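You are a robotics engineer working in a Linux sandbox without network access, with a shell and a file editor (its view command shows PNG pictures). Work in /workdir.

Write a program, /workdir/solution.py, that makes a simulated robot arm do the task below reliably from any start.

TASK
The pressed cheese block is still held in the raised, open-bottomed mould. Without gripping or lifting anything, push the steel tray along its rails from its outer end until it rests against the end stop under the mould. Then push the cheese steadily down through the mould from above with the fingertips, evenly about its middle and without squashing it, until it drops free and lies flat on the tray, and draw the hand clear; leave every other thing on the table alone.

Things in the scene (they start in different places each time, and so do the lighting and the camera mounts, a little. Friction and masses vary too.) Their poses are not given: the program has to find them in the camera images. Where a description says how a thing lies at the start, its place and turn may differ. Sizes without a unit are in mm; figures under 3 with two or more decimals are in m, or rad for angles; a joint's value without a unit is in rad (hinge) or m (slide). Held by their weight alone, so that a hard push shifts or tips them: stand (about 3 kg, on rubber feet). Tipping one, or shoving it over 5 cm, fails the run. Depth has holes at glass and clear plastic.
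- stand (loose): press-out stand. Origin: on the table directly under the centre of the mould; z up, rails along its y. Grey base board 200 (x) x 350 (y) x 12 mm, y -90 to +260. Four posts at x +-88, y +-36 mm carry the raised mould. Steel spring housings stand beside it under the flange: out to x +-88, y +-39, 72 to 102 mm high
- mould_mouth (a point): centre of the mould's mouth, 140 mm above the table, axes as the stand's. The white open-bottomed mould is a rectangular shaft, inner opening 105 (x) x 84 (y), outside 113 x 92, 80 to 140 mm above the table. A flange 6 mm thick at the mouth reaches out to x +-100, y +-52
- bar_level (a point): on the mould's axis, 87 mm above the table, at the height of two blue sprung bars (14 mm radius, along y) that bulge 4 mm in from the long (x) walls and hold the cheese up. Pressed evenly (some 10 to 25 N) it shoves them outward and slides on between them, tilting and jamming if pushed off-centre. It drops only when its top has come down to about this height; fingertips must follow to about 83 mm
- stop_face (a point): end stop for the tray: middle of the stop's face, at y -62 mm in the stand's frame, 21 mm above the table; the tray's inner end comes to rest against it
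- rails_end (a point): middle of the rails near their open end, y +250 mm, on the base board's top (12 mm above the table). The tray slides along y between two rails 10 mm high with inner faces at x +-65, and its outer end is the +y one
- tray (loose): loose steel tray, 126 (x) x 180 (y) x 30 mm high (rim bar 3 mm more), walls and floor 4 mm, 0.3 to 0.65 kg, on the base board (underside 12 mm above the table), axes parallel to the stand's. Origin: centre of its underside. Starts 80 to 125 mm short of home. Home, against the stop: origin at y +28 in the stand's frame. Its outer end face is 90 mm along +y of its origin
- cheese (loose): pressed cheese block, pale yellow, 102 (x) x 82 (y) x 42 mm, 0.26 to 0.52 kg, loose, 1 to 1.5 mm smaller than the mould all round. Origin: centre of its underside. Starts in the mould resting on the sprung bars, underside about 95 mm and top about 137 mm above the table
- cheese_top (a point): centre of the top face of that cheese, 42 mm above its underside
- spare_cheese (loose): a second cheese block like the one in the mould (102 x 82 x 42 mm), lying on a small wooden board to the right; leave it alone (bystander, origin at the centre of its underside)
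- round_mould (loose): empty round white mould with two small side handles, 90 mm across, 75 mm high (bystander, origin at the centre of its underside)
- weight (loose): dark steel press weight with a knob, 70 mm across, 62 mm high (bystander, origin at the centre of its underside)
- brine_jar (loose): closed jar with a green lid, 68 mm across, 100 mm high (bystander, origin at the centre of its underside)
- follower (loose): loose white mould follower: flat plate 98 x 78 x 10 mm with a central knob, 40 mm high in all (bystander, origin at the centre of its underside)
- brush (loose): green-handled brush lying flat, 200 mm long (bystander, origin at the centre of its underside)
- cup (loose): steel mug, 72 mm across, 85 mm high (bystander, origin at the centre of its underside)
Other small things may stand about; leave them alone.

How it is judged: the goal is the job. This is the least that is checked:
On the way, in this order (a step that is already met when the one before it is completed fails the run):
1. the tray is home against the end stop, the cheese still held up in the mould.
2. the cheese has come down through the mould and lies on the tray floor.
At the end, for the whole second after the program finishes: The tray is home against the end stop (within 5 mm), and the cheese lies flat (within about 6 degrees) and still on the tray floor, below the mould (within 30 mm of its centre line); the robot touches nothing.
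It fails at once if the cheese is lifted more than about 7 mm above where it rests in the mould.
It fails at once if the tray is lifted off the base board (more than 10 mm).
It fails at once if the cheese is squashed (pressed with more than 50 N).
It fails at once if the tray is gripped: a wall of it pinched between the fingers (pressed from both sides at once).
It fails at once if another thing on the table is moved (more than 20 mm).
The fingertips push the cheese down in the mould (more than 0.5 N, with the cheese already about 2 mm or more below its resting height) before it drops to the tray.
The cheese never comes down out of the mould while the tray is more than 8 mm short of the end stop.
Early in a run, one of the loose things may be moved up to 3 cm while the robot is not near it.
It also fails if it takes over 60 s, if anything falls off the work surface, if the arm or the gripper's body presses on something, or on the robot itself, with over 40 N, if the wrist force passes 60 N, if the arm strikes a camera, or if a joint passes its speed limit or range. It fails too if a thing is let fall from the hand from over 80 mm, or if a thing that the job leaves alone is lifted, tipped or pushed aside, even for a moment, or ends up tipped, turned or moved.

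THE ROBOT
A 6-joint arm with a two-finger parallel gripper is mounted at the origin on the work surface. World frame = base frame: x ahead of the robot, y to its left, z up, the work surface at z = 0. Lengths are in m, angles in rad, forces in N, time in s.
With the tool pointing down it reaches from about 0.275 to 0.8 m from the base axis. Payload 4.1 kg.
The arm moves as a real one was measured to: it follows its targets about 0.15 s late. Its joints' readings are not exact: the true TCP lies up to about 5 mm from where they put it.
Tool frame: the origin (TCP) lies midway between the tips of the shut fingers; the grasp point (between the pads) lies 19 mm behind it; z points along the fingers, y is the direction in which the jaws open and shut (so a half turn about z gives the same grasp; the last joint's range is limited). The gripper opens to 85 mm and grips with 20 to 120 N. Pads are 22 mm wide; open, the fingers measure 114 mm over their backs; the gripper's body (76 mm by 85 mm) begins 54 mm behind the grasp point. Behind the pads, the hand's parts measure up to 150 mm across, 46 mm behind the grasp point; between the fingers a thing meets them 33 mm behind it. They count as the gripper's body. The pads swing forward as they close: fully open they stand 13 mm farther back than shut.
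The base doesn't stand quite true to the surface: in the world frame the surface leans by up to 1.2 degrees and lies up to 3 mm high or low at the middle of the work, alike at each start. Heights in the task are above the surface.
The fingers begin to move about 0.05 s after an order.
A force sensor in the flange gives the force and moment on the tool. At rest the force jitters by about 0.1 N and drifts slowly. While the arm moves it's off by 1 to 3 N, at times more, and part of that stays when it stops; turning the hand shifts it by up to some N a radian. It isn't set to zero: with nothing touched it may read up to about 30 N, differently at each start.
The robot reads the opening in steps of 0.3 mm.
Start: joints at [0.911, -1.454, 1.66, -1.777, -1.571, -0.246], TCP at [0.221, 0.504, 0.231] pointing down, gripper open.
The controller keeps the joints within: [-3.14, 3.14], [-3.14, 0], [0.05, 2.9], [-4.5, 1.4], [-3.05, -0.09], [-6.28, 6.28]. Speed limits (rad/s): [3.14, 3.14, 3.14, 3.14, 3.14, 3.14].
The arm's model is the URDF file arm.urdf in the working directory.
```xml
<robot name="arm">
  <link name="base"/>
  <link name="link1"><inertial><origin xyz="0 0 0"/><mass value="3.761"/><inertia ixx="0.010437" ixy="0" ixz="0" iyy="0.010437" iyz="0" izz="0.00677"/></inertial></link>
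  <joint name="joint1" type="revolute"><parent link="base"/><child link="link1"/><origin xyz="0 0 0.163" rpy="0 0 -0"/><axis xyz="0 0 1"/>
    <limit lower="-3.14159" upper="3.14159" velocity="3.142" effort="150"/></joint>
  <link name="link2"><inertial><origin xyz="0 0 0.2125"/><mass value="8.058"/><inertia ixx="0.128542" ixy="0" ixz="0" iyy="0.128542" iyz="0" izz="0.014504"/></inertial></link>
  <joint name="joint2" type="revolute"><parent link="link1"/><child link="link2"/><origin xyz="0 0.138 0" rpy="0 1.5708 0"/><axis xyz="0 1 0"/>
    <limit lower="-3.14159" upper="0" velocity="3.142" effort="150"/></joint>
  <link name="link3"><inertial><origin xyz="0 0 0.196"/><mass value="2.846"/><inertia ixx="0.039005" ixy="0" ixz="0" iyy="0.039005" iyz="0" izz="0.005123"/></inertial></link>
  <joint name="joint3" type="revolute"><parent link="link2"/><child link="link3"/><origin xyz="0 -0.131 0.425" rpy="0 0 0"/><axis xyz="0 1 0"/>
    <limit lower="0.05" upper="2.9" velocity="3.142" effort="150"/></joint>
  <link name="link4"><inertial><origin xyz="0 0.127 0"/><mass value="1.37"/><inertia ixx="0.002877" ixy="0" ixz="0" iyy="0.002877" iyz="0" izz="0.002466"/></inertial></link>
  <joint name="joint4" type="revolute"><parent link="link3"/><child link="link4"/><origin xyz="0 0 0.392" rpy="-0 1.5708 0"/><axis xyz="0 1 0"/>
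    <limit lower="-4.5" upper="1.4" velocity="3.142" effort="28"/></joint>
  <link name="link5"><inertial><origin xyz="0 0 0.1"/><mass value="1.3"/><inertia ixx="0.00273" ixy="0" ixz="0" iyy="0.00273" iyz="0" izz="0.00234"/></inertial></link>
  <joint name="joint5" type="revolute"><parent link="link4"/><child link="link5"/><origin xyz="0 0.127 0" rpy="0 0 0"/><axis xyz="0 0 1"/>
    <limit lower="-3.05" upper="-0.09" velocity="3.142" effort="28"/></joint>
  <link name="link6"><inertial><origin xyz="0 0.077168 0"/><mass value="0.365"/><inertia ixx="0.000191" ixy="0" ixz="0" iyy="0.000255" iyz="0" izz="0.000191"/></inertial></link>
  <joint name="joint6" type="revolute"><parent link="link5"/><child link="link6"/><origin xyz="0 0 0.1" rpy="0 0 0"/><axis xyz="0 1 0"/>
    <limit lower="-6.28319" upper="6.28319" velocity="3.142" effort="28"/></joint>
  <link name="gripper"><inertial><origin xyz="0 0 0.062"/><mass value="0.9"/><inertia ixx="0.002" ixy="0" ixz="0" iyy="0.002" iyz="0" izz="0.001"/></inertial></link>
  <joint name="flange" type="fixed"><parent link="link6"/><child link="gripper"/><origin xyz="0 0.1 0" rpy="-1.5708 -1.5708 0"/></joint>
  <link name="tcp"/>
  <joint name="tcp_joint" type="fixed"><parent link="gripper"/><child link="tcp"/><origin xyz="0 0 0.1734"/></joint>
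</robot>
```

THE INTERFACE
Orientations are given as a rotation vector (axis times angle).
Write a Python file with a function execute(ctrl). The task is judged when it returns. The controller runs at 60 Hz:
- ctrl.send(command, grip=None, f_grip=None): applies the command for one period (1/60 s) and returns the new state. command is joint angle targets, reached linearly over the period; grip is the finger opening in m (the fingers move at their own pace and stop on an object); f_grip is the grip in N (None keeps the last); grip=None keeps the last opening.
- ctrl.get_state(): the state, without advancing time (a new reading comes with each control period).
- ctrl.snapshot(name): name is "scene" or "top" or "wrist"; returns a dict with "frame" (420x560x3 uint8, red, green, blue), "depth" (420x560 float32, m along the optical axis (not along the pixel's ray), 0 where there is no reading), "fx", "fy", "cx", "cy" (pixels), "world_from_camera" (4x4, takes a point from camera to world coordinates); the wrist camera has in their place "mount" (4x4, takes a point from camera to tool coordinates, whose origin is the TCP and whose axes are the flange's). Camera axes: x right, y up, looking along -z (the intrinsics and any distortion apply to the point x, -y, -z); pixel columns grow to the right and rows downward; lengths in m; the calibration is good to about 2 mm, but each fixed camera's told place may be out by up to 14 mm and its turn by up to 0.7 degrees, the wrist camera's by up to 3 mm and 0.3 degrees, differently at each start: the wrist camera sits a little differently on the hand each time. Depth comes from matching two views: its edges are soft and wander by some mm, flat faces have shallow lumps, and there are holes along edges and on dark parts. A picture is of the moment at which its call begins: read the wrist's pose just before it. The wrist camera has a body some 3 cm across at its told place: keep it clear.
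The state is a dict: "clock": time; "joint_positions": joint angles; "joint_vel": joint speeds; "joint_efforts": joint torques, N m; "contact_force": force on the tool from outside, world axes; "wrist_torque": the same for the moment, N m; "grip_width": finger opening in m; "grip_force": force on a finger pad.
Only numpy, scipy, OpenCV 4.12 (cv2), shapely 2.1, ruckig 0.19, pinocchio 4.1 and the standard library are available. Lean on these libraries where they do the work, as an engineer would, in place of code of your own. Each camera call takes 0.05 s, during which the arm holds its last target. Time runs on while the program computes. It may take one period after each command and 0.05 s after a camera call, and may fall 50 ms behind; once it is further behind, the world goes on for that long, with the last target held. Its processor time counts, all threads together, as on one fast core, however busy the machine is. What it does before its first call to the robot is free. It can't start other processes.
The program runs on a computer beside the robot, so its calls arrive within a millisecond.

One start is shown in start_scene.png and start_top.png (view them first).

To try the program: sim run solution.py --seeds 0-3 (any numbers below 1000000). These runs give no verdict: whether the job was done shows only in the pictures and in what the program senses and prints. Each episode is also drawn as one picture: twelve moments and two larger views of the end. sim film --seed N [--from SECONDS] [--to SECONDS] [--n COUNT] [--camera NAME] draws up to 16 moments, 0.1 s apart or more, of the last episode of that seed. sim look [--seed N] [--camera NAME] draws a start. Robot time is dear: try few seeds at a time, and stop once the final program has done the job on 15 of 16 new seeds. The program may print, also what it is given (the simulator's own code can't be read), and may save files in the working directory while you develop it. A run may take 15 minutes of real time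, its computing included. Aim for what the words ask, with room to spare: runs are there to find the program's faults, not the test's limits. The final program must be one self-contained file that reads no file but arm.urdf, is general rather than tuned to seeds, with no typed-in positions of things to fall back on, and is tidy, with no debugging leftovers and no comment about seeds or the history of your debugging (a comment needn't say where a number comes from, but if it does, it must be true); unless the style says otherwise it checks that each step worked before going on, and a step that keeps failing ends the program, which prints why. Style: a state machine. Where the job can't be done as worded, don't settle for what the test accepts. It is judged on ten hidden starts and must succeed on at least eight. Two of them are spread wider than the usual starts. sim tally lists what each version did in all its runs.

View /workdir/start_scene.png

View /workdir/start_top.png

```bash
cd /workdir; ls -la; sim --help; nproc; python3 -c "import numpy, scipy, cv2, pinocchio, matplotlib; print('ok')"
```

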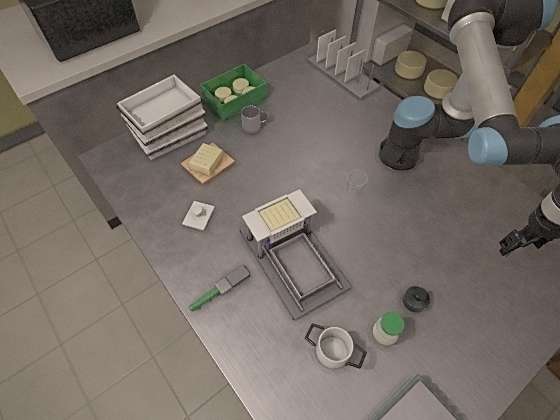

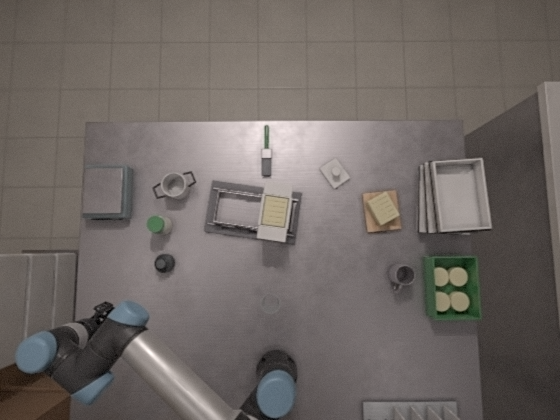

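```text
total 652
drwxr-xr-x  3 agent agent   4096 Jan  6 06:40 .
drwxr-xr-x 23 root  root    4096 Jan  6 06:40 ..
-rw-r--r--  1 agent agent   2853 Jan  1  1970 arm.urdf
drwxr-xr-x  2 agent agent   4096 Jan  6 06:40 pics
-rw-r--r--  1 agent agent 350565 Jan  1  1970 start_scene.png
-rw-r--r--  1 agent agent 295211 Jan  1  1970 start_top.png
usage: sim [-h] {run,look,film,tally} ...

positional arguments:
  {run,look,film,tally}

options:
  -h, --help            show this help message and exit
4
Traceback (most recent call last):
  File "<string>", line 1, in <module>
    import numpy, scipy, cv2, pinocchio, matplotlib; print('ok')
    ^^^^^^^^^^^^^^^^^^^^^^^^^^^^^^^^^^^^^^^^^^^^^^^
ModuleNotFoundError: No module named 'matplotlib'
```

```bash
cd /workdir; for c in run look film tally; do sim $c --help; done; ls pics; python3 -c "import numpy, scipy, cv2, pinocchio, ruckig, shapely; print(numpy.__version__, scipy.__version__)"; python3 -V
```

```bash
cd /workdir; for s in 1 2 3 4 5 6; do sim look --seed $s --camera top; done; sim look --seed 1 --camera wrist; ls pics
```

```text
usage: sim run [-h] [--seeds SEEDS] [--film] program

positional arguments:
  program

options:
  -h, --help     show this help message and exit
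  --seeds SEEDS
  --film
usage: sim look [-h] [--seed SEED] [--camera CAMERA]

options:
  -h, --help       show this help message and exit
  --seed SEED
  --camera CAMERA
usage: sim film [-h] [--seed SEED] [--from START] [--to STOP] [--n N]
                [--camera CAMERA]

options:
  -h, --help       show this help message and exit
  --seed SEED
  --from START
  --to STOP
  --n N
  --camera CAMERA
usage: sim tally [-h] [program]

positional arguments:
  program

options:
  -h, --help  show this help message and exit
2.3.5 1.16.1
Python 3.13.15
```

```text
picture: /workdir/pics/look_1.png
picture: /workdir/pics/look_2.png
picture: /workdir/pics/look_3.png
picture: /workdir/pics/look_4.png
picture: /workdir/pics/look_5.png
picture: /workdir/pics/look_6.png
picture: /workdir/pics/look_7.png
look_1.png
look_2.png
look_3.png
look_4.png
look_5.png
look_6.png
look_7.png
```

```bash
cd /workdir; python3 -c "
import cv2,numpy as np
im=[cv2.imread(f'pics/look_{i}.png') for i in range(1,8)]
print([i.shape for i in im])
cv2.imwrite('pics/m.png',np.vstack([np.hstack(im[:3]),np.hstack(im[3:6])]))"
```

View /workdir/pics/m.png

View /workdir/pics/look_7.png

```text
[(420, 560, 3), (420, 560, 3), (420, 560, 3), (420, 560, 3), (420, 560, 3), (420, 560, 3), (420, 560, 3)]
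```

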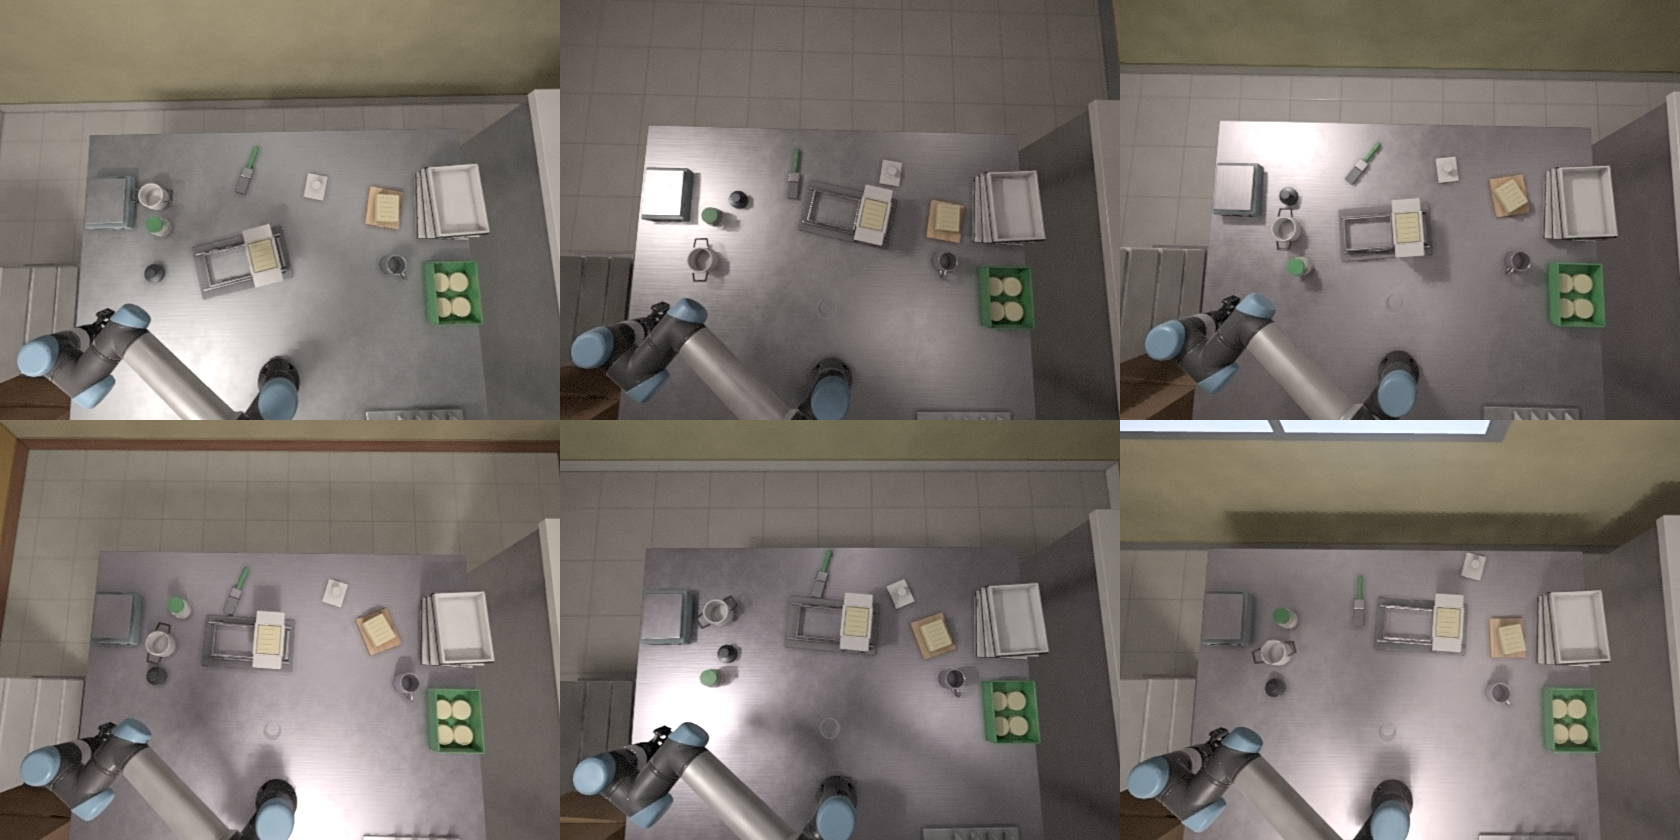

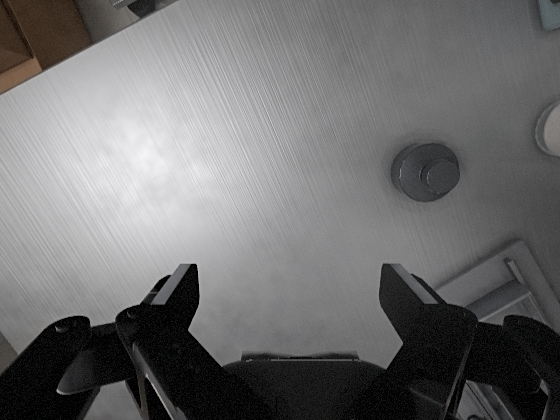

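```bash
cd /workdir; mkdir -p dev data; cat > dev/grab.py <<'E'
import numpy as np, pickle
def execute(ctrl):
    s=ctrl.get_state(); d={'s':s}
    for n in ('top','scene','wrist'): d[n]=ctrl.snapshot(n)
    for i in range(60): s=ctrl.send(d['s']['joint_positions'],grip=0.0,f_grip=40)
    d['shut']=ctrl.snapshot('wrist'); d['s2']=s
    print(s)
    for n in ('top','scene','wrist'): print(n,{k:v for k,v in d[n].items() if k not in('frame','depth')})
    pickle.dump(d,open('data/grab.pkl','wb'))
E
sim run dev/grab.py --seeds 1; ls data
```

```text
seed 1: ran (2.5 s)
  peaks (forces smoothed over 0.04 s; joint_speed as a share of its limit): {'wrist_N': 0.07, 'joint_speed': 0.0}
  printed:
    {'clock': 1.15, 'joint_positions': array([ 0.91092 , -1.4535  ,  1.660008, -1.777332, -1.5708  , -0.246084]), 'joint_vel': array([-0.0005506 ,  0.00072106, -0.0002534 , -0.00156612,  0.00025824,
            0.00014968]), 'joint_efforts': array([ 6.65318070e-01, -2.81380268e+01, -2.27329191e+01, -2.53033591e+00,
           -2.10547223e-02, -2.52526817e-03]), 'contact_force': array([ 0.83291907, -5.77082864, -2.58557997]), 'wrist_torque': array([-0.06827052,  0.01898843, -0.07265867]), 'grip_force': 0.0, 'grip_width': 0.0}
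    top {'fx': 336.7936815661695, 'fy': 336.7936815661695, 'cx': 278.89251837300907, 'cy': 213.35137869306402, 'world_from_camera': array([[-0.01953317,  0.98481422, -0.17250915,  0.37179189],
           [-0.99979167, -0.02026187, -0.00246407,  0.00149462],
           [-0.00592201,  0.17242508,  0.98500483,  1.29294702],
           [ 0.        ,  0.        ,  0.        ,  1.        ]])}
    scene {'fx': 388.4232524746555, 'fy': 388.4232524746555, 'cx': 273.422411862656, 'cy': 209.6621806958273, 'world_from_camera': array([[-0.78384654, -0.53636446,  0.31288619,  0.94726561],
           [ 0.62083021, -0.66684583,  0.41217289,  0.48688936],
           [-0.01242804,  0.51732949,  0.85569606,  1.08543648],
           [ 0.        ,  0.        ,  0.        ,  1.        ]])}
    wrist {'fx': 301.3741884159381, 'fy': 301.3741884159381, 'cx': 275.544674937787, 'cy': 215.0658548809339, 'mount': array([[-4.07083289e-04,  9.65916156e-01,  2.58854811e-01,
             6.60711474e-02],
           [ 9.99999358e-01,  1.19382937e-04,  1.12715355e-03,
            -9.16041722e-03],
           [ 1.05783298e-03,  2.58855104e-01, -9.65915584e-01,
            -1.44035555e-01],
           [ 0.00000000e+00,  0.00000000e+00,  0.00000000e+00,
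             1.00000000e+00]])}
seed 1 drawn, picture: /workdir/pics/film_1_1.png
1 run
grab.pkl
```

```bash
cd /workdir; cat > dev/v.py <<'E'
import pickle,numpy as np,cv2
d=pickle.load(open('data/grab.pkl','rb'))
def cloud(s,T):
    v,u=np.mgrid[:420,:560];z=s['depth']
    P=np.stack([(u-s['cx'])/s['fx']*z,-(v-s['cy'])/s['fy']*z,-z],-1)
    return P@T[:3,:3].T+T[:3,3]
def cm(a,lo,hi,m):
    c=cv2.applyColorMap(np.clip((a-lo)/(hi-lo)*255,0,255).astype('u1'),cv2.COLORMAP_TURBO);c[~m]=0;return c
rows=[]
for n in('top','scene'):
    s=d[n];P=cloud(s,s['world_from_camera']);rows.append(np.hstack([s['frame'][...,::-1],cm(P[...,2],-.02,.18,s['depth']>0)]))
s=d['shut'];rows.append(np.hstack([s['frame'][...,::-1],cm(s['depth'],.05,.45,s['depth']>0)]))
cv2.imwrite('pics/m.png',np.vstack(rows))
print(d['shut'].keys())
E
python3 dev/v.py
```

View /workdir/pics/m.png

```text
dict_keys(['frame', 'depth', 'fx', 'fy', 'cx', 'cy', 'mount'])
```

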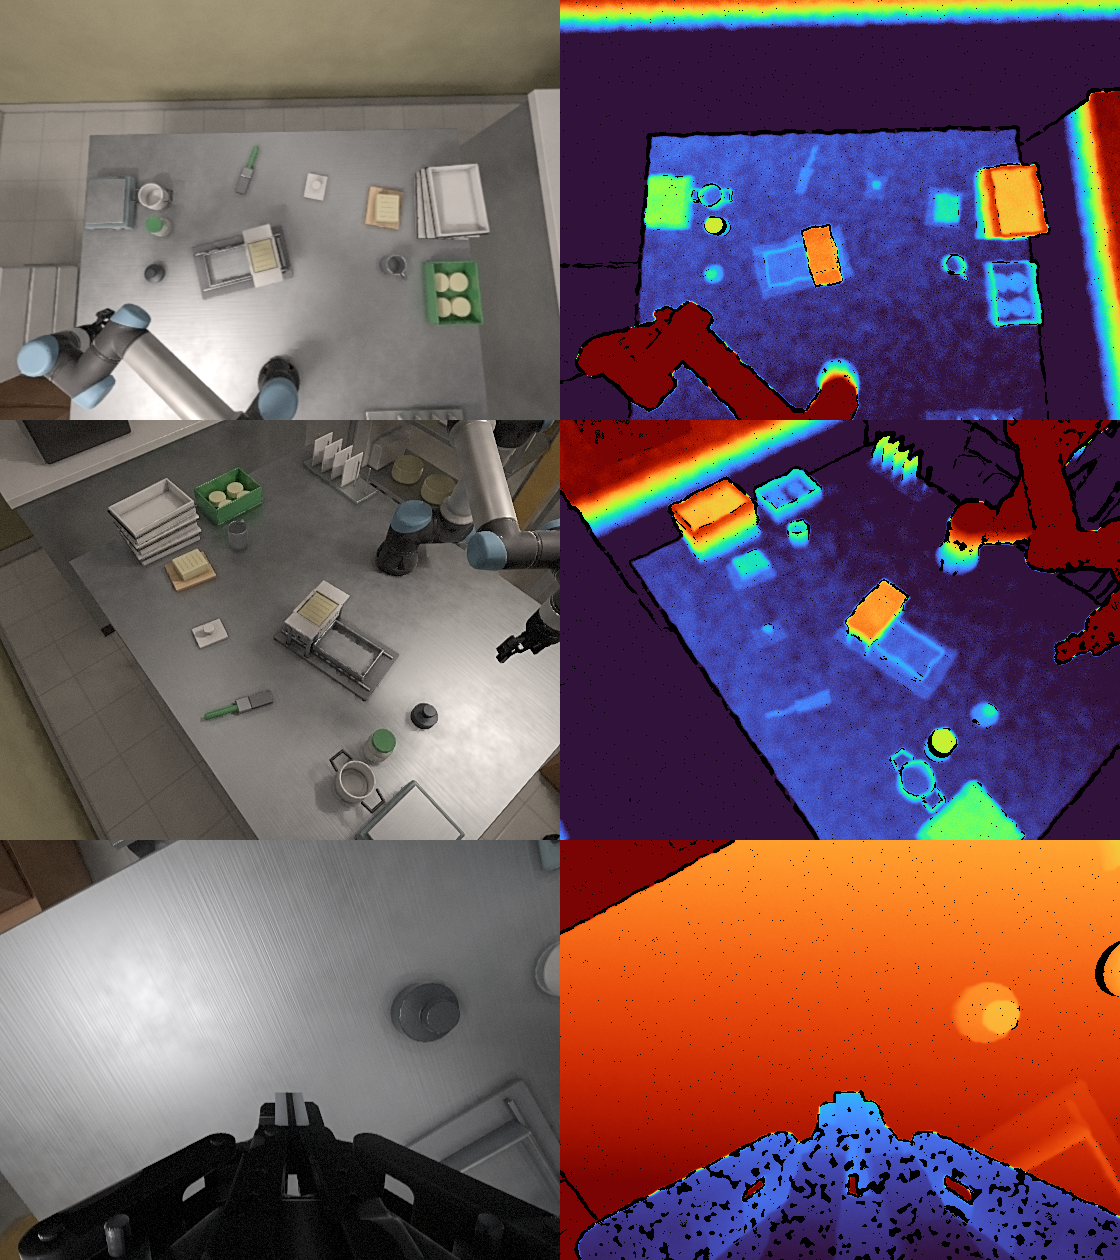

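```bash
cd /workdir; cat >> dev/v.py <<'E'
out=[]
for n in('shut','wrist'):
  s=d[n];P=cloud(s,s['mount']);m=(s['depth']>0)&(s['depth']<.2);Q=P[m]*1000
  print(n)
  for z in range(-100,5,5):
    q=Q[(Q[:,2]>z)&(Q[:,2]<z+5)]
    if len(q)>10:print(z,len(q),np.percentile(q[:,1],[.5,99.5]).round(1),np.percentile(q[:,0],[50,99]).round(1))
  im=np.zeros((600,900,3),'u1')
  for q in Q: cv2.circle(im,(int(450+q[1]*5),int(50-q[2]*5)),1,(255,int(np.clip(q[0]*6,0,255)),0),-1)
  out.append(im)
c=cv2.resize((np.clip(d['shut']['frame'][230:350,200:380,::-1]/255.,0,1)**.5*255).astype('u1'),None,fx=5,fy=5,interpolation=cv2.INTER_CUBIC)
s=d['shut'];e=cv2.resize(cm(s['depth'],.08,.2,s['depth']>0)[230:350,200:380],None,fx=5,fy=5,interpolation=0)
cv2.imwrite('pics/m.png',np.vstack([np.hstack(out),np.hstack([c,e])]))
E
python3 dev/v.py
```

View /workdir/pics/m.png

```text
dict_keys(['frame', 'depth', 'fx', 'fy', 'cx', 'cy', 'mount'])
shut
-100 3121 [-60.2  25.9] [18.6 20. ]
-95 6067 [-63.1  51.3] [10.8 18.5]
-90 7633 [-63.5  53.3] [10.8 17.2]
-85 4857 [-62.5  54.6] [11.1 17.1]
-80 5028 [-63.2  52.2] [ 9.6 17.1]
-75 3616 [-66.   54.9] [10.8 17. ]
-70 1983 [-64.6  52.9] [11.2 16.6]
-65 1920 [-58.8  47.4] [10.5 13.8]
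-60 3116 [-59.6  47.8] [ 6.6 12.4]
-55 1393 [-61.4  51.2] [11.1 13.2]
-50 908 [-77.8  57.3] [10.1 13.4]
-45 474 [-78.3  76.4] [ 5.5 12.5]
-40 452 [-65.5  61.3] [ 9.3 11.1]
-35 264 [-60.1  92.3] [10.3 11.2]
-30 314 [-77.9  53.3] [ 6.9 10.9]
-25 318 [-61.9  68.5] [ 7.  10.9]
-20 269 [-72.4  57.3] [ 6.9 11. ]
-15 194 [-104.3   47.8] [ 8.1 10.8]
-10 71 [-75.9 110.7] [ 5.2 10.3]
-5 40 [-107.8   77. ] [5.5 8.9]
0 21 [-132.8  133. ] [-5.6  6.4]
wrist
-100 3178 [-64.5  25.3] [18.2 19.9]
-95 4747 [-68.6  28.8] [11.8 18.4]
-90 5394 [-72.7  57.4] [11.1 17.3]
-85 5401 [-73.8  60.5] [10.8 17.2]
-80 4167 [-75.2  65.3] [10.  17.1]
-75 4670 [-75.2  68.9] [ 0.6 16. ]
-70 5032 [-75.8  70.2] [ 4.6 13. ]
-65 1538 [-90.   78.4] [10.9 13.3]
-60 572 [-93.2  84.4] [ 9.6 13. ]
-55 783 [-75.   89.3] [ 8.1 11. ]
-50 694 [-84.6  84.9] [ 7.6 11. ]
-45 812 [-97.2  93. ] [ 6.1 11. ]
-40 771 [-90.9  88.8] [ 5.5 10.9]
-35 649 [-104.1   92.7] [ 4.8 10.7]
-30 539 [-116.   101.1] [ 3.7 10.8]
-25 459 [-84.1  97.2] [ 2.  10.5]
-20 182 [-87.3 101.5] [0.9 9.3]
-15 64 [-103.3   93.1] [-2.8  6.5]
-10 31 [-76.5  67.8] [-5.4  3.7]
-5 31 [-79.  94.] [-6.4  2.8]
0 30 [-160.7  116.4] [-19.7   0.9]
```

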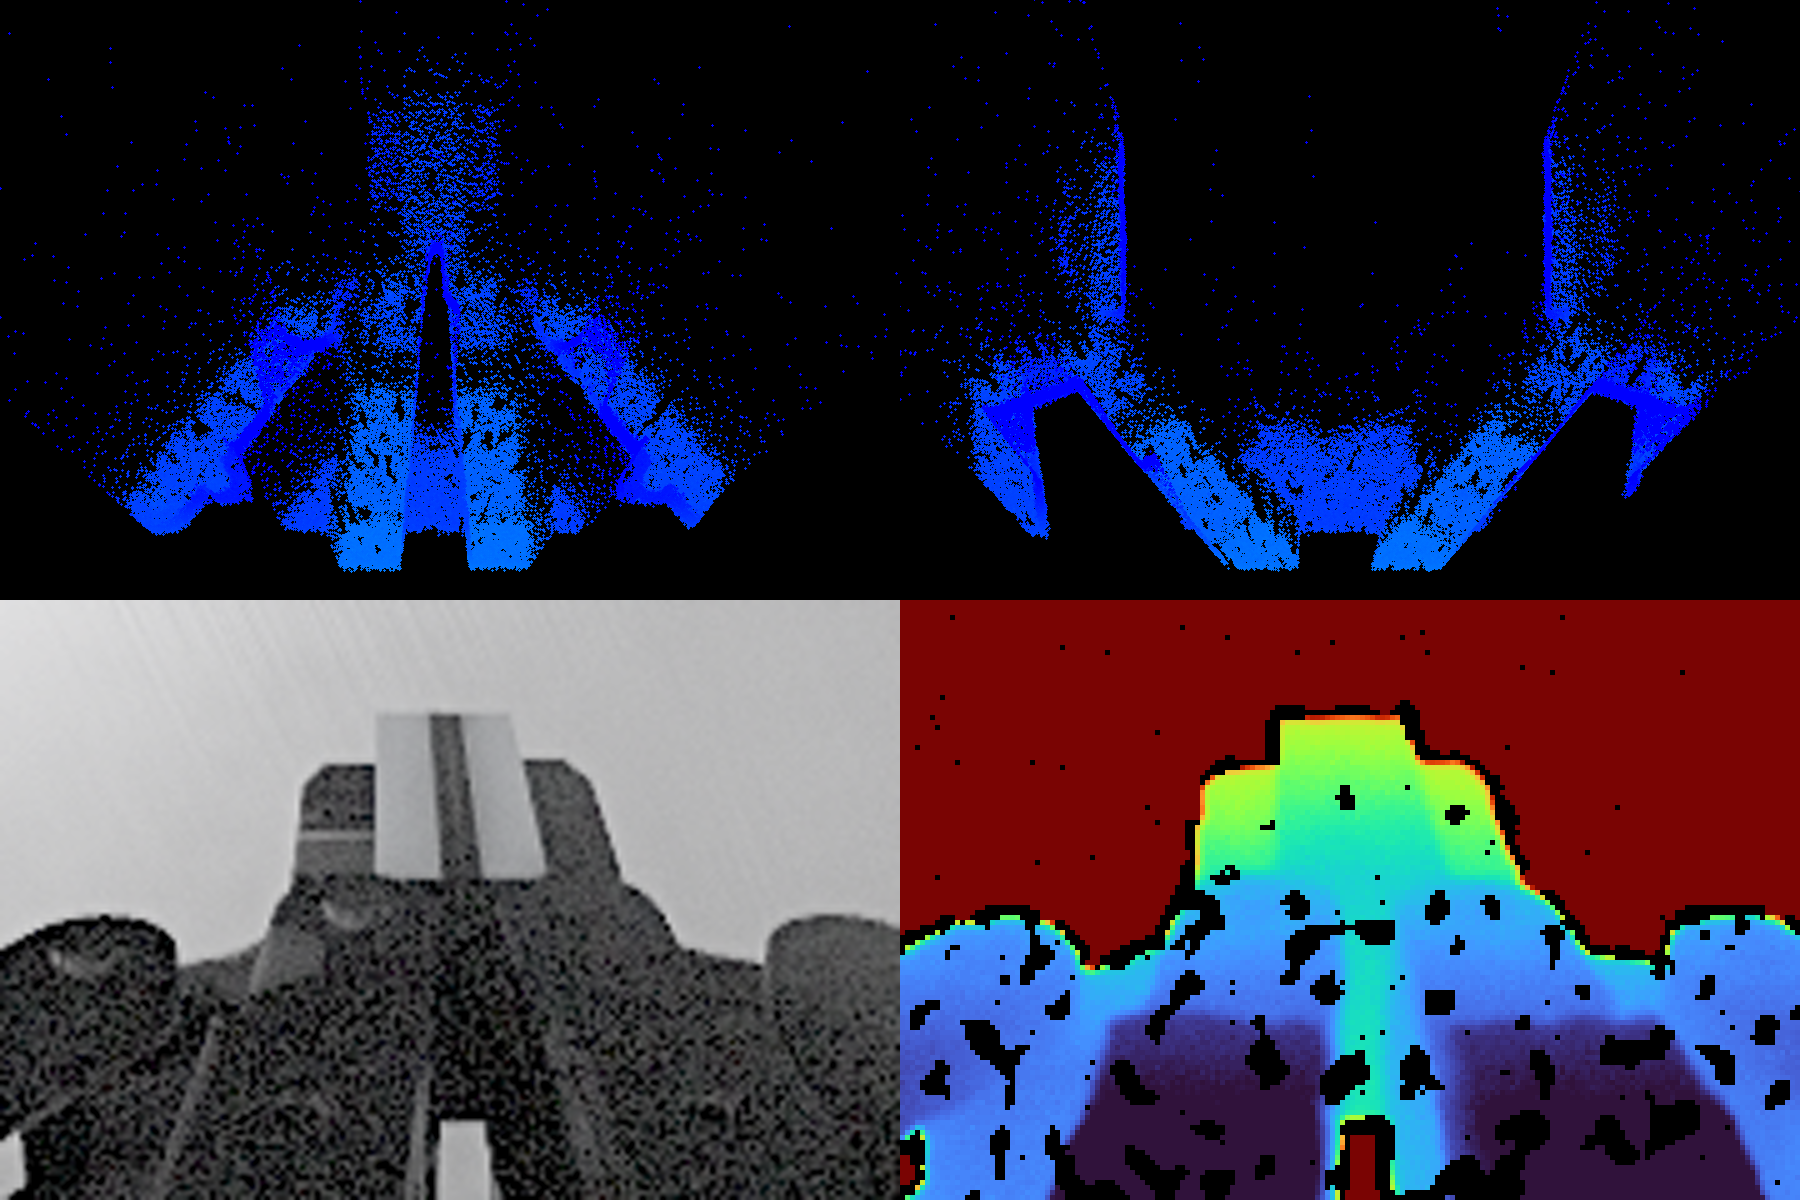

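```bash
cd /workdir; cat > dev/views.py <<'E'
import numpy as np, pickle, cv2, glob, pinocchio as pin
from scipy.spatial.transform import Rotation as Rot
M=pin.buildModelFromUrdf('arm.urdf');D=M.createData();F=M.getFrameId('tcp')
def fk(q):
    pin.framesForwardKinematics(M,D,q);return D.oMf[F].homogeneous.copy()
def ik(T,q):
    q=q.copy()
    for i in range(20):
        C=fk(q);e=np.r_[T[:3,3]-C[:3,3],pin.log3(T[:3,:3]@C[:3,:3].T)]
        if np.linalg.norm(e)<1e-6:break
        q+=np.linalg.solve(pin.computeFrameJacobian(M,D,q,F,pin.LOCAL_WORLD_ALIGNED),e)
    return q
def cloud(s,T):
    v,u=np.mgrid[:420,:560];z=s['depth']
    P=np.stack([(u-s['cx'])/s['fx']*z,-(v-s['cy'])/s['fy']*z,-z],-1)
    return P@T[:3,:3].T+T[:3,3]
def coarse(s):
    P=cloud(s,s['world_from_camera']);ok=s['depth']>0
    q=P[ok&(abs(P[...,2])<.04)&(abs(P[...,0]-.5)<.3)&(abs(P[...,1])<.4)][::5]
    k=np.ones(len(q),bool);A=np.c_[q[:,:2],np.ones(len(q))]
    for t in(.015,.008,.006):
        c=np.linalg.lstsq(A[k],q[k,2],rcond=None)[0];k=abs(A@c-q[:,2])<t
    h=P[...,2]-P[...,:2]@c[:2]-c[2]
    n,l=cv2.connectedComponents((ok&(abs(h-.14)<.02)).astype('u1'));best=None
    for i in range(1,n):
        p=P[l==i]
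        if len(p)<200:continue
        (x,y),(a,b),an=cv2.minAreaRect(p[:,:2].astype('f4'))
        if a<b:a,b,an=b,a,an+90
        e=abs(a-.2)+abs(b-.104)
        if best is None or e<best[0]:best=(e,x,y,np.radians((an+90)%180-90),a,b)
    return best
def execute(ctrl):
    s=ctrl.get_state();q=s['joint_positions'].copy();d={}
    d['top']=ctrl.snapshot('top');d['scene']=ctrl.snapshot('scene')
    b=coarse(d['top']);print(b);_,x,y,a=b[:4]
    S=Rot.from_euler('z',a).as_matrix()
    def go(name,p,turn,g,T=1.8):
        nonlocal q
        X=np.eye(4);X[:3,:3]=S@np.array([[0,1,0],[1,0,0],[0,0,-1.]]);X[:3,3]=[x,y,0]+S@p
        q0=q.copy();qq=q.copy();qq[5]=q5;q1=ik(X,qq);q1[5]+=turn
        for t in np.linspace(0,1,int(T*60)):
            ctrl.send(q0+(q1-q0)*(10*t**3-15*t**4+6*t**5),grip=g)
        for i in range(30):s=ctrl.send(q1)
        q=q1;v=ctrl.snapshot('wrist');v['tcp']=fk(s['joint_positions']);v['cmd']=fk(q1);d[name]=v
        print(name,q.round(2),((v['tcp']-v['cmd'])[:3,3]*1000).round(2),s['contact_force'].round(1))
    q5=q[5]-.9
    go('a',[0,0,.27],0,.085);go('b',[0,0,.27],np.pi,.085,2.4);go('c',[0,.16,.22],0,.085,2.4);go('d',[0,.16,.19],0,.014,1);go('e',[0,0,.19],0,.014,1.3)
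    d['S']=(x,y,a)
    pickle.dump(d,open(f'data/views{len(glob.glob("data/views*"))}.pkl','wb'))
E
sim run dev/views.py --seeds 2; sim run dev/views.py --seeds 4
cat > dev/v2.py <<'E'
import pickle,numpy as np,cv2,sys
sys.path.insert(0,'dev');from views import cloud
def cm(a,lo,hi,m):
    c=cv2.applyColorMap(np.clip((a-lo)/(hi-lo)*255,0,255).astype('u1'),cv2.COLORMAP_TURBO);c[~m]=0;return c
ds=[pickle.load(open(f'data/views{i}.pkl','rb')) for i in (0,1)]
rows=[]
for n in 'abce':
    r=[]
    for d in ds:
        s=d[n];P=cloud(s,s['tcp']@s['mount']);r+=[s['frame'][...,::-1],cm(P[...,2],-.01,.16 if n!='c' else .06,s['depth']>0)]
    rows.append(np.hstack(r))
cv2.imwrite('pics/m.png',np.vstack(rows))
E
python3 dev/v2.py
```

View /workdir/pics/m.png

```text
seed 2: ran (13.05 s)
  peaks (forces smoothed over 0.04 s; joint_speed as a share of its limit): {'wrist_N': 1.86, 'joint_speed': 0.77}
  printed:
    (0.007910924494266516, 0.5928835868835449, -0.1366259753704071, np.float64(-0.23293684685319768), 0.19571225345134735, 0.10037682205438614)
    a [-0.45 -1.33  1.41 -1.65 -1.57 -1.79] [-0.  0.  0.] [-0.2 -1.8 -8.5]
    b [-0.45 -1.33  1.41 -1.65 -1.57  1.36] [ 0.   -0.02 -0.  ] [-4.3 -0.3 -8.6]
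    c [-0.18 -1.26  1.45 -1.76 -1.57 -1.52] [ 0.   -0.01 -0.01] [-0.1 -2.1 -8.3]
    d [-0.18 -1.24  1.51 -1.83 -1.57 -1.52] [ 0.    0.   -0.01] [-0.4 -2.3 -8.2]
    e [-0.45 -1.29  1.57 -1.85 -1.57 -1.79] [ 0.    0.02 -0.01] [-0.2 -1.9 -8.8]
seed 2 drawn, picture: /workdir/pics/film_2_2.png
1 run
seed 4: ran (13.05 s)
  peaks (forces smoothed over 0.04 s; joint_speed as a share of its limit): {'wrist_N': 1.36, 'joint_speed': 0.77}
  printed:
    (0.007583016991615302, 0.5614967346191406, 0.037613630294799805, np.float64(-0.08147648407377521), 0.19643846154212952, 0.09997852146625519)
    a [-0.17 -1.44  1.54 -1.68 -1.57 -1.66] [ 0.01  0.01 -0.  ] [-6.4 -1.3 -2.2]
    b [-0.17 -1.44  1.54 -1.68 -1.57  1.48] [-0.01  0.02  0.  ] [-0.6  5.9 -2.2]
    c [ 0.11 -1.31  1.52 -1.78 -1.57 -1.38] [-0.01  0.   -0.01] [-5.8 -1.2 -2.2]
    d [ 0.11 -1.29  1.58 -1.85 -1.57 -1.38] [-0.01 -0.01  0.01] [-6.1 -2.1 -1.9]
    e [-0.17 -1.4   1.71 -1.88 -1.57 -1.66] [-0.    0.   -0.01] [-6.4 -0.8 -2.4]
seed 4 drawn, picture: /workdir/pics/film_3_4.png
1 run
```

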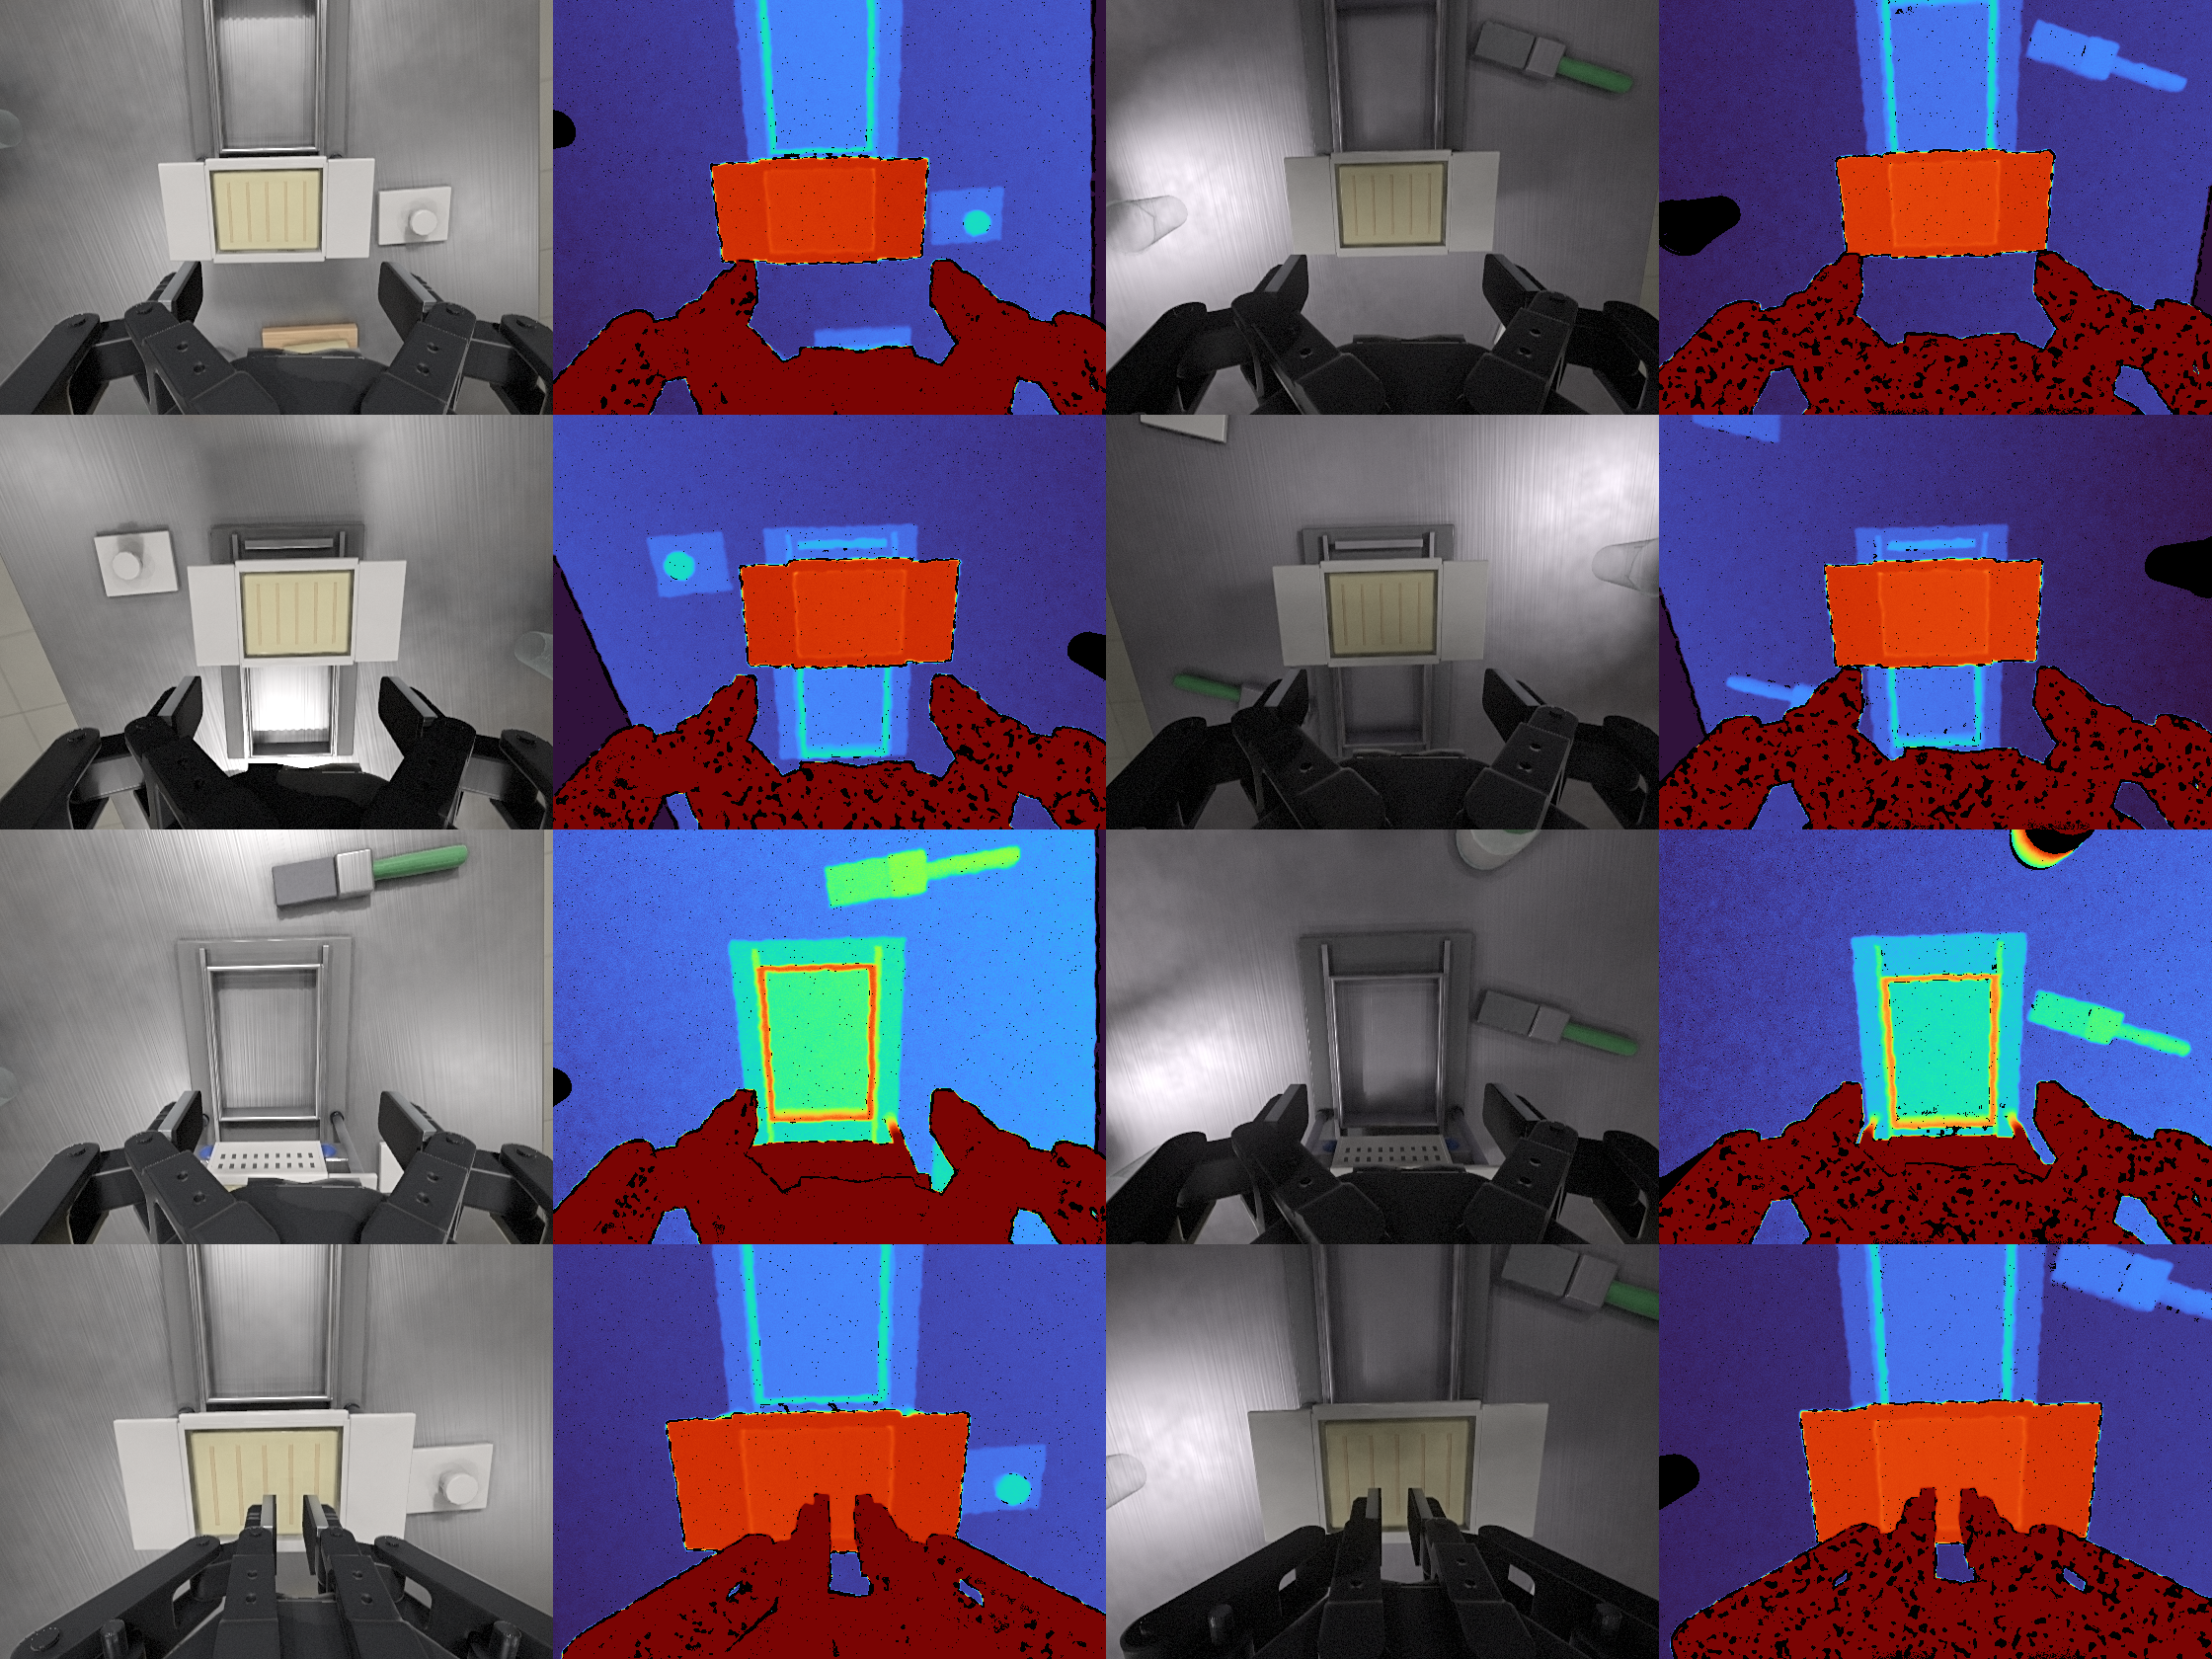

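```bash
cd /workdir; cat > dev/p.py <<'E'
import pickle,numpy as np,cv2,sys,time
sys.path.insert(0,'dev');from views import cloud
from scipy.optimize import least_squares
np.set_printoptions(precision=2,suppress=True,linewidth=150)
def plane(q):
    k=np.ones(len(q),bool);A=np.c_[q[:,:2],np.ones(len(q))]
    for t in(.012,.006,.004,.003):
        c=np.linalg.lstsq(A[k],q[k,2],rcond=None)[0];k=abs(A@c-q[:,2])<t
    return c
def rect(p):
    (x,y),(a,b),an=cv2.minAreaRect(p.astype('f4'))
    if a<b:a,b,an=b,a,an+90
    def r(v):
        c,s=np.cos(v[2]),np.sin(v[2]);l=(p-v[:2])@np.array([[c,-s],[s,c]])
        return (abs(l)-v[3:]/2).max(1)
    return least_squares(r,[x,y,np.radians((an+90)%180-90),a,b],loss='soft_l1',f_scale=.001).x
def outline(s,T,m,c,h):
    cs=max(cv2.findContours(m.astype('u1'),cv2.RETR_EXTERNAL,cv2.CHAIN_APPROX_NONE)[0],key=cv2.contourArea)[:,0]
    r=np.c_[(cs[:,0]-s['cx'])/s['fx'],-(cs[:,1]-s['cy'])/s['fy'],-np.ones(len(cs))]@T[:3,:3].T
    n=np.r_[-c[:2],1];t=(c[2]+h-n@T[:3,3])/(r@n);return (T[:3,3]+r*t[:,None])[:,:2]
for i in(0,1):
  d=pickle.load(open(f'data/views{i}.pkl','rb'));x,y,a=d['S'];R=np.array([[np.cos(a),-np.sin(a)],[np.sin(a),np.cos(a)]])
  for n in 'abcde':
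    s=d[n];T=s['tcp']@s['mount'];P=cloud(s,T);ok=s['depth']>0
    c=plane(P[ok&(abs(P[...,2])<.03)][::10]);h=P[...,2]-P[...,:2]@c[:2]-c[2]
    L=(P[...,:2]-[x,y])@R
    print(i,n,'plane',np.degrees(c[:2]),'z@',(c@[x,y,1]*1e3).round(1))
    if n in'ab':
        m=ok&(abs(h-.138)<.012)&(abs(L)<.13).all(-1)
        fl=m&(abs(L[...,0])>.065);ch=m&(abs(L)<.03).all(-1)
        print('  heights',np.median(h[fl])*1e3,np.median(h[ch])*1e3, 'cheese tilt',np.degrees(plane(P[ch])[:2]))
        m=cv2.morphologyEx(m.astype('u1'),cv2.MORPH_OPEN,np.ones((3,3)))
        v=rect(outline(s,T,m,c,np.median(h[fl])));print('  flange',(v[:2]-[x,y])@R*1e3,np.degrees(v[2]-a).round(2),v[3:]*1e3)
        f=cv2.GaussianBlur(s['frame'],(3,3),0).astype('f4');yl=(f[...,:2].mean(-1)-f[...,2])/(f.mean(-1)+1)
        print('  yellow',np.median(yl[ch]),np.median(yl[fl]))
        g=f.mean(-1)
        k=(yl>(np.median(yl[ch])+np.median(yl[fl]))/2)&(abs(L)<.07).all(-1)&(h>.1)&(g>.7*np.median(g[ch]))
        v=rect(outline(s,T,k,c,np.median(h[ch])));print('  cheese',(v[:2]-[x,y])@R*1e3,np.degrees(v[2]-a).round(2),v[3:]*1e3)
    if n in'cd':
        k=ok&(abs(L[...,0])<.04)&(h<.06)
        print('  ',[(yy,round(np.median(h[k&(abs(L[...,1]-yy/1e3)<.001)])*1e3)) for yy in range(190,270,2) if (k&(abs(L[...,1]-yy/1e3)<.001)).sum()>3])
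E
python3 dev/p.py; python3 -c "
import pickle,cv2,numpy as np
d=pickle.load(open('data/views0.pkl','rb'))
cv2.imwrite('pics/m.png',np.hstack([cv2.resize(d['d']['frame'][60:360,150:400,::-1],None,fx=3.5,fy=3.5,interpolation=2),cv2.resize(d['b']['frame'][60:360,150:420,::-1],None,fx=3.5,fy=3.5,interpolation=2)]))"
```

View /workdir/pics/m.png

```text
0 a plane [0.81 0.12] z@ 1.3
  heights 139.64356432897173 136.4833785421824 cheese tilt [0.85 0.02]
  flange [-14.71  -7.22] 1.21 [194.36  97.93]
  yellow 0.20855615 0.022613065
  cheese [-14.51  -7.42] 1.26 [97.4  76.74]
0 b plane [0.65 0.09] z@ 1.2
  heights 139.66722448586526 136.47616137266527 cheese tilt [ 0.72 -0.02]
  flange [-13.48  -4.91] 1.4 [194.36  97.66]
  yellow 0.20736085 0.02284264
  cheese [-13.57  -4.45] 1.5 [97.43 76.49]
0 c plane [0.74 0.  ] z@ 0.6
   [(190, 16), (192, 17), (194, 17), (196, 16), (198, 16), (200, 17), (202, 16), (204, 16), (206, 16), (208, 16), (210, 17), (212, 17), (214, 17), (216, 20), (218, 36), (220, 44), (222, 44), (224, 35), (226, 14), (228, 12), (230, 12), (232, 12), (234, 12), (236, 12), (238, 12), (240, 12), (242, 12), (244, 12), (246, 12), (248, 12), (250, 11), (252, 6), (254, 1), (256, 0), (258, 0), (260, 0), (262, 0), (264, 0), (266, 0), (268, 0)]
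0 d plane [ 0.73 -0.  ] z@ 0.5
   [(190, 17), (192, 16), (194, 17), (196, 16), (198, 16), (200, 17), (202, 16), (204, 16), (206, 16), (208, 16), (210, 16), (212, 16), (214, 16), (216, 19), (218, 36), (220, 44), (222, 44), (224, 30), (226, 13), (228, 12), (230, 12), (232, 12), (234, 12), (236, 13), (238, 12), (240, 12), (242, 12), (244, 12), (246, 12), (248, 12), (250, 11), (252, 7), (254, 1), (256, 0), (258, 0), (260, 0), (262, 0), (264, 0), (266, 0), (268, 0)]
0 e plane [0.8  0.12] z@ 0.9
1 a plane [ 0.52 -0.06] z@ -2.9
  heights 140.16633328535872 136.49892214288192 cheese tilt [ 0.58 -0.08]
  flange [ 3.56 -1.19] 1.7 [195.26  98.01]
  yellow 0.2197183 0.025485437
  cheese [ 2.98 -2.41] 1.84 [97.   76.71]
1 b plane [0.77 0.04] z@ -2.9
  heights 140.19302259790217 136.48623714033343 cheese tilt [ 0.69 -0.09]
  flange [ 6.31 -3.99] 1.65 [195.01  98.02]
  yellow 0.22941177 0.026448363
  cheese [ 5.57 -5.02] 1.66 [97.04 77.51]
1 c plane [ 0.5  -0.22] z@ -3.0
   [(190, 16), (192, 16), (194, 17), (196, 16), (198, 16), (200, 16), (202, 16), (204, 17), (206, 23), (208, 39), (210, 45), (212, 42), (214, 17), (216, 13), (218, 12), (220, 12), (222, 12), (224, 12), (226, 13), (228, 13), (230, 12), (232, 12), (234, 12), (236, 12), (238, 12), (240, 12), (242, 12), (244, 12), (246, 12), (248, 12), (250, 12), (252, 12), (254, 12), (256, 9), (258, 3), (260, 0), (262, 0), (264, 0), (266, 0), (268, 0)]
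1 d plane [ 0.5  -0.22] z@ -3.0
   [(190, 16), (192, 16), (194, 16), (196, 16), (198, 16), (200, 16), (202, 16), (204, 17), (206, 24), (208, 40), (210, 45), (212, 41), (214, 16), (216, 13), (218, 12), (220, 12), (222, 12), (224, 12), (226, 12), (228, 12), (230, 12), (232, 12), (234, 12), (236, 12), (238, 12), (240, 12), (242, 12), (244, 12), (246, 12), (248, 12), (250, 12), (252, 12), (254, 12), (256, 9), (258, 3), (260, 0), (262, 0), (264, 0), (266, 0), (268, 0)]
1 e plane [ 0.52 -0.06] z@ -3.0
```

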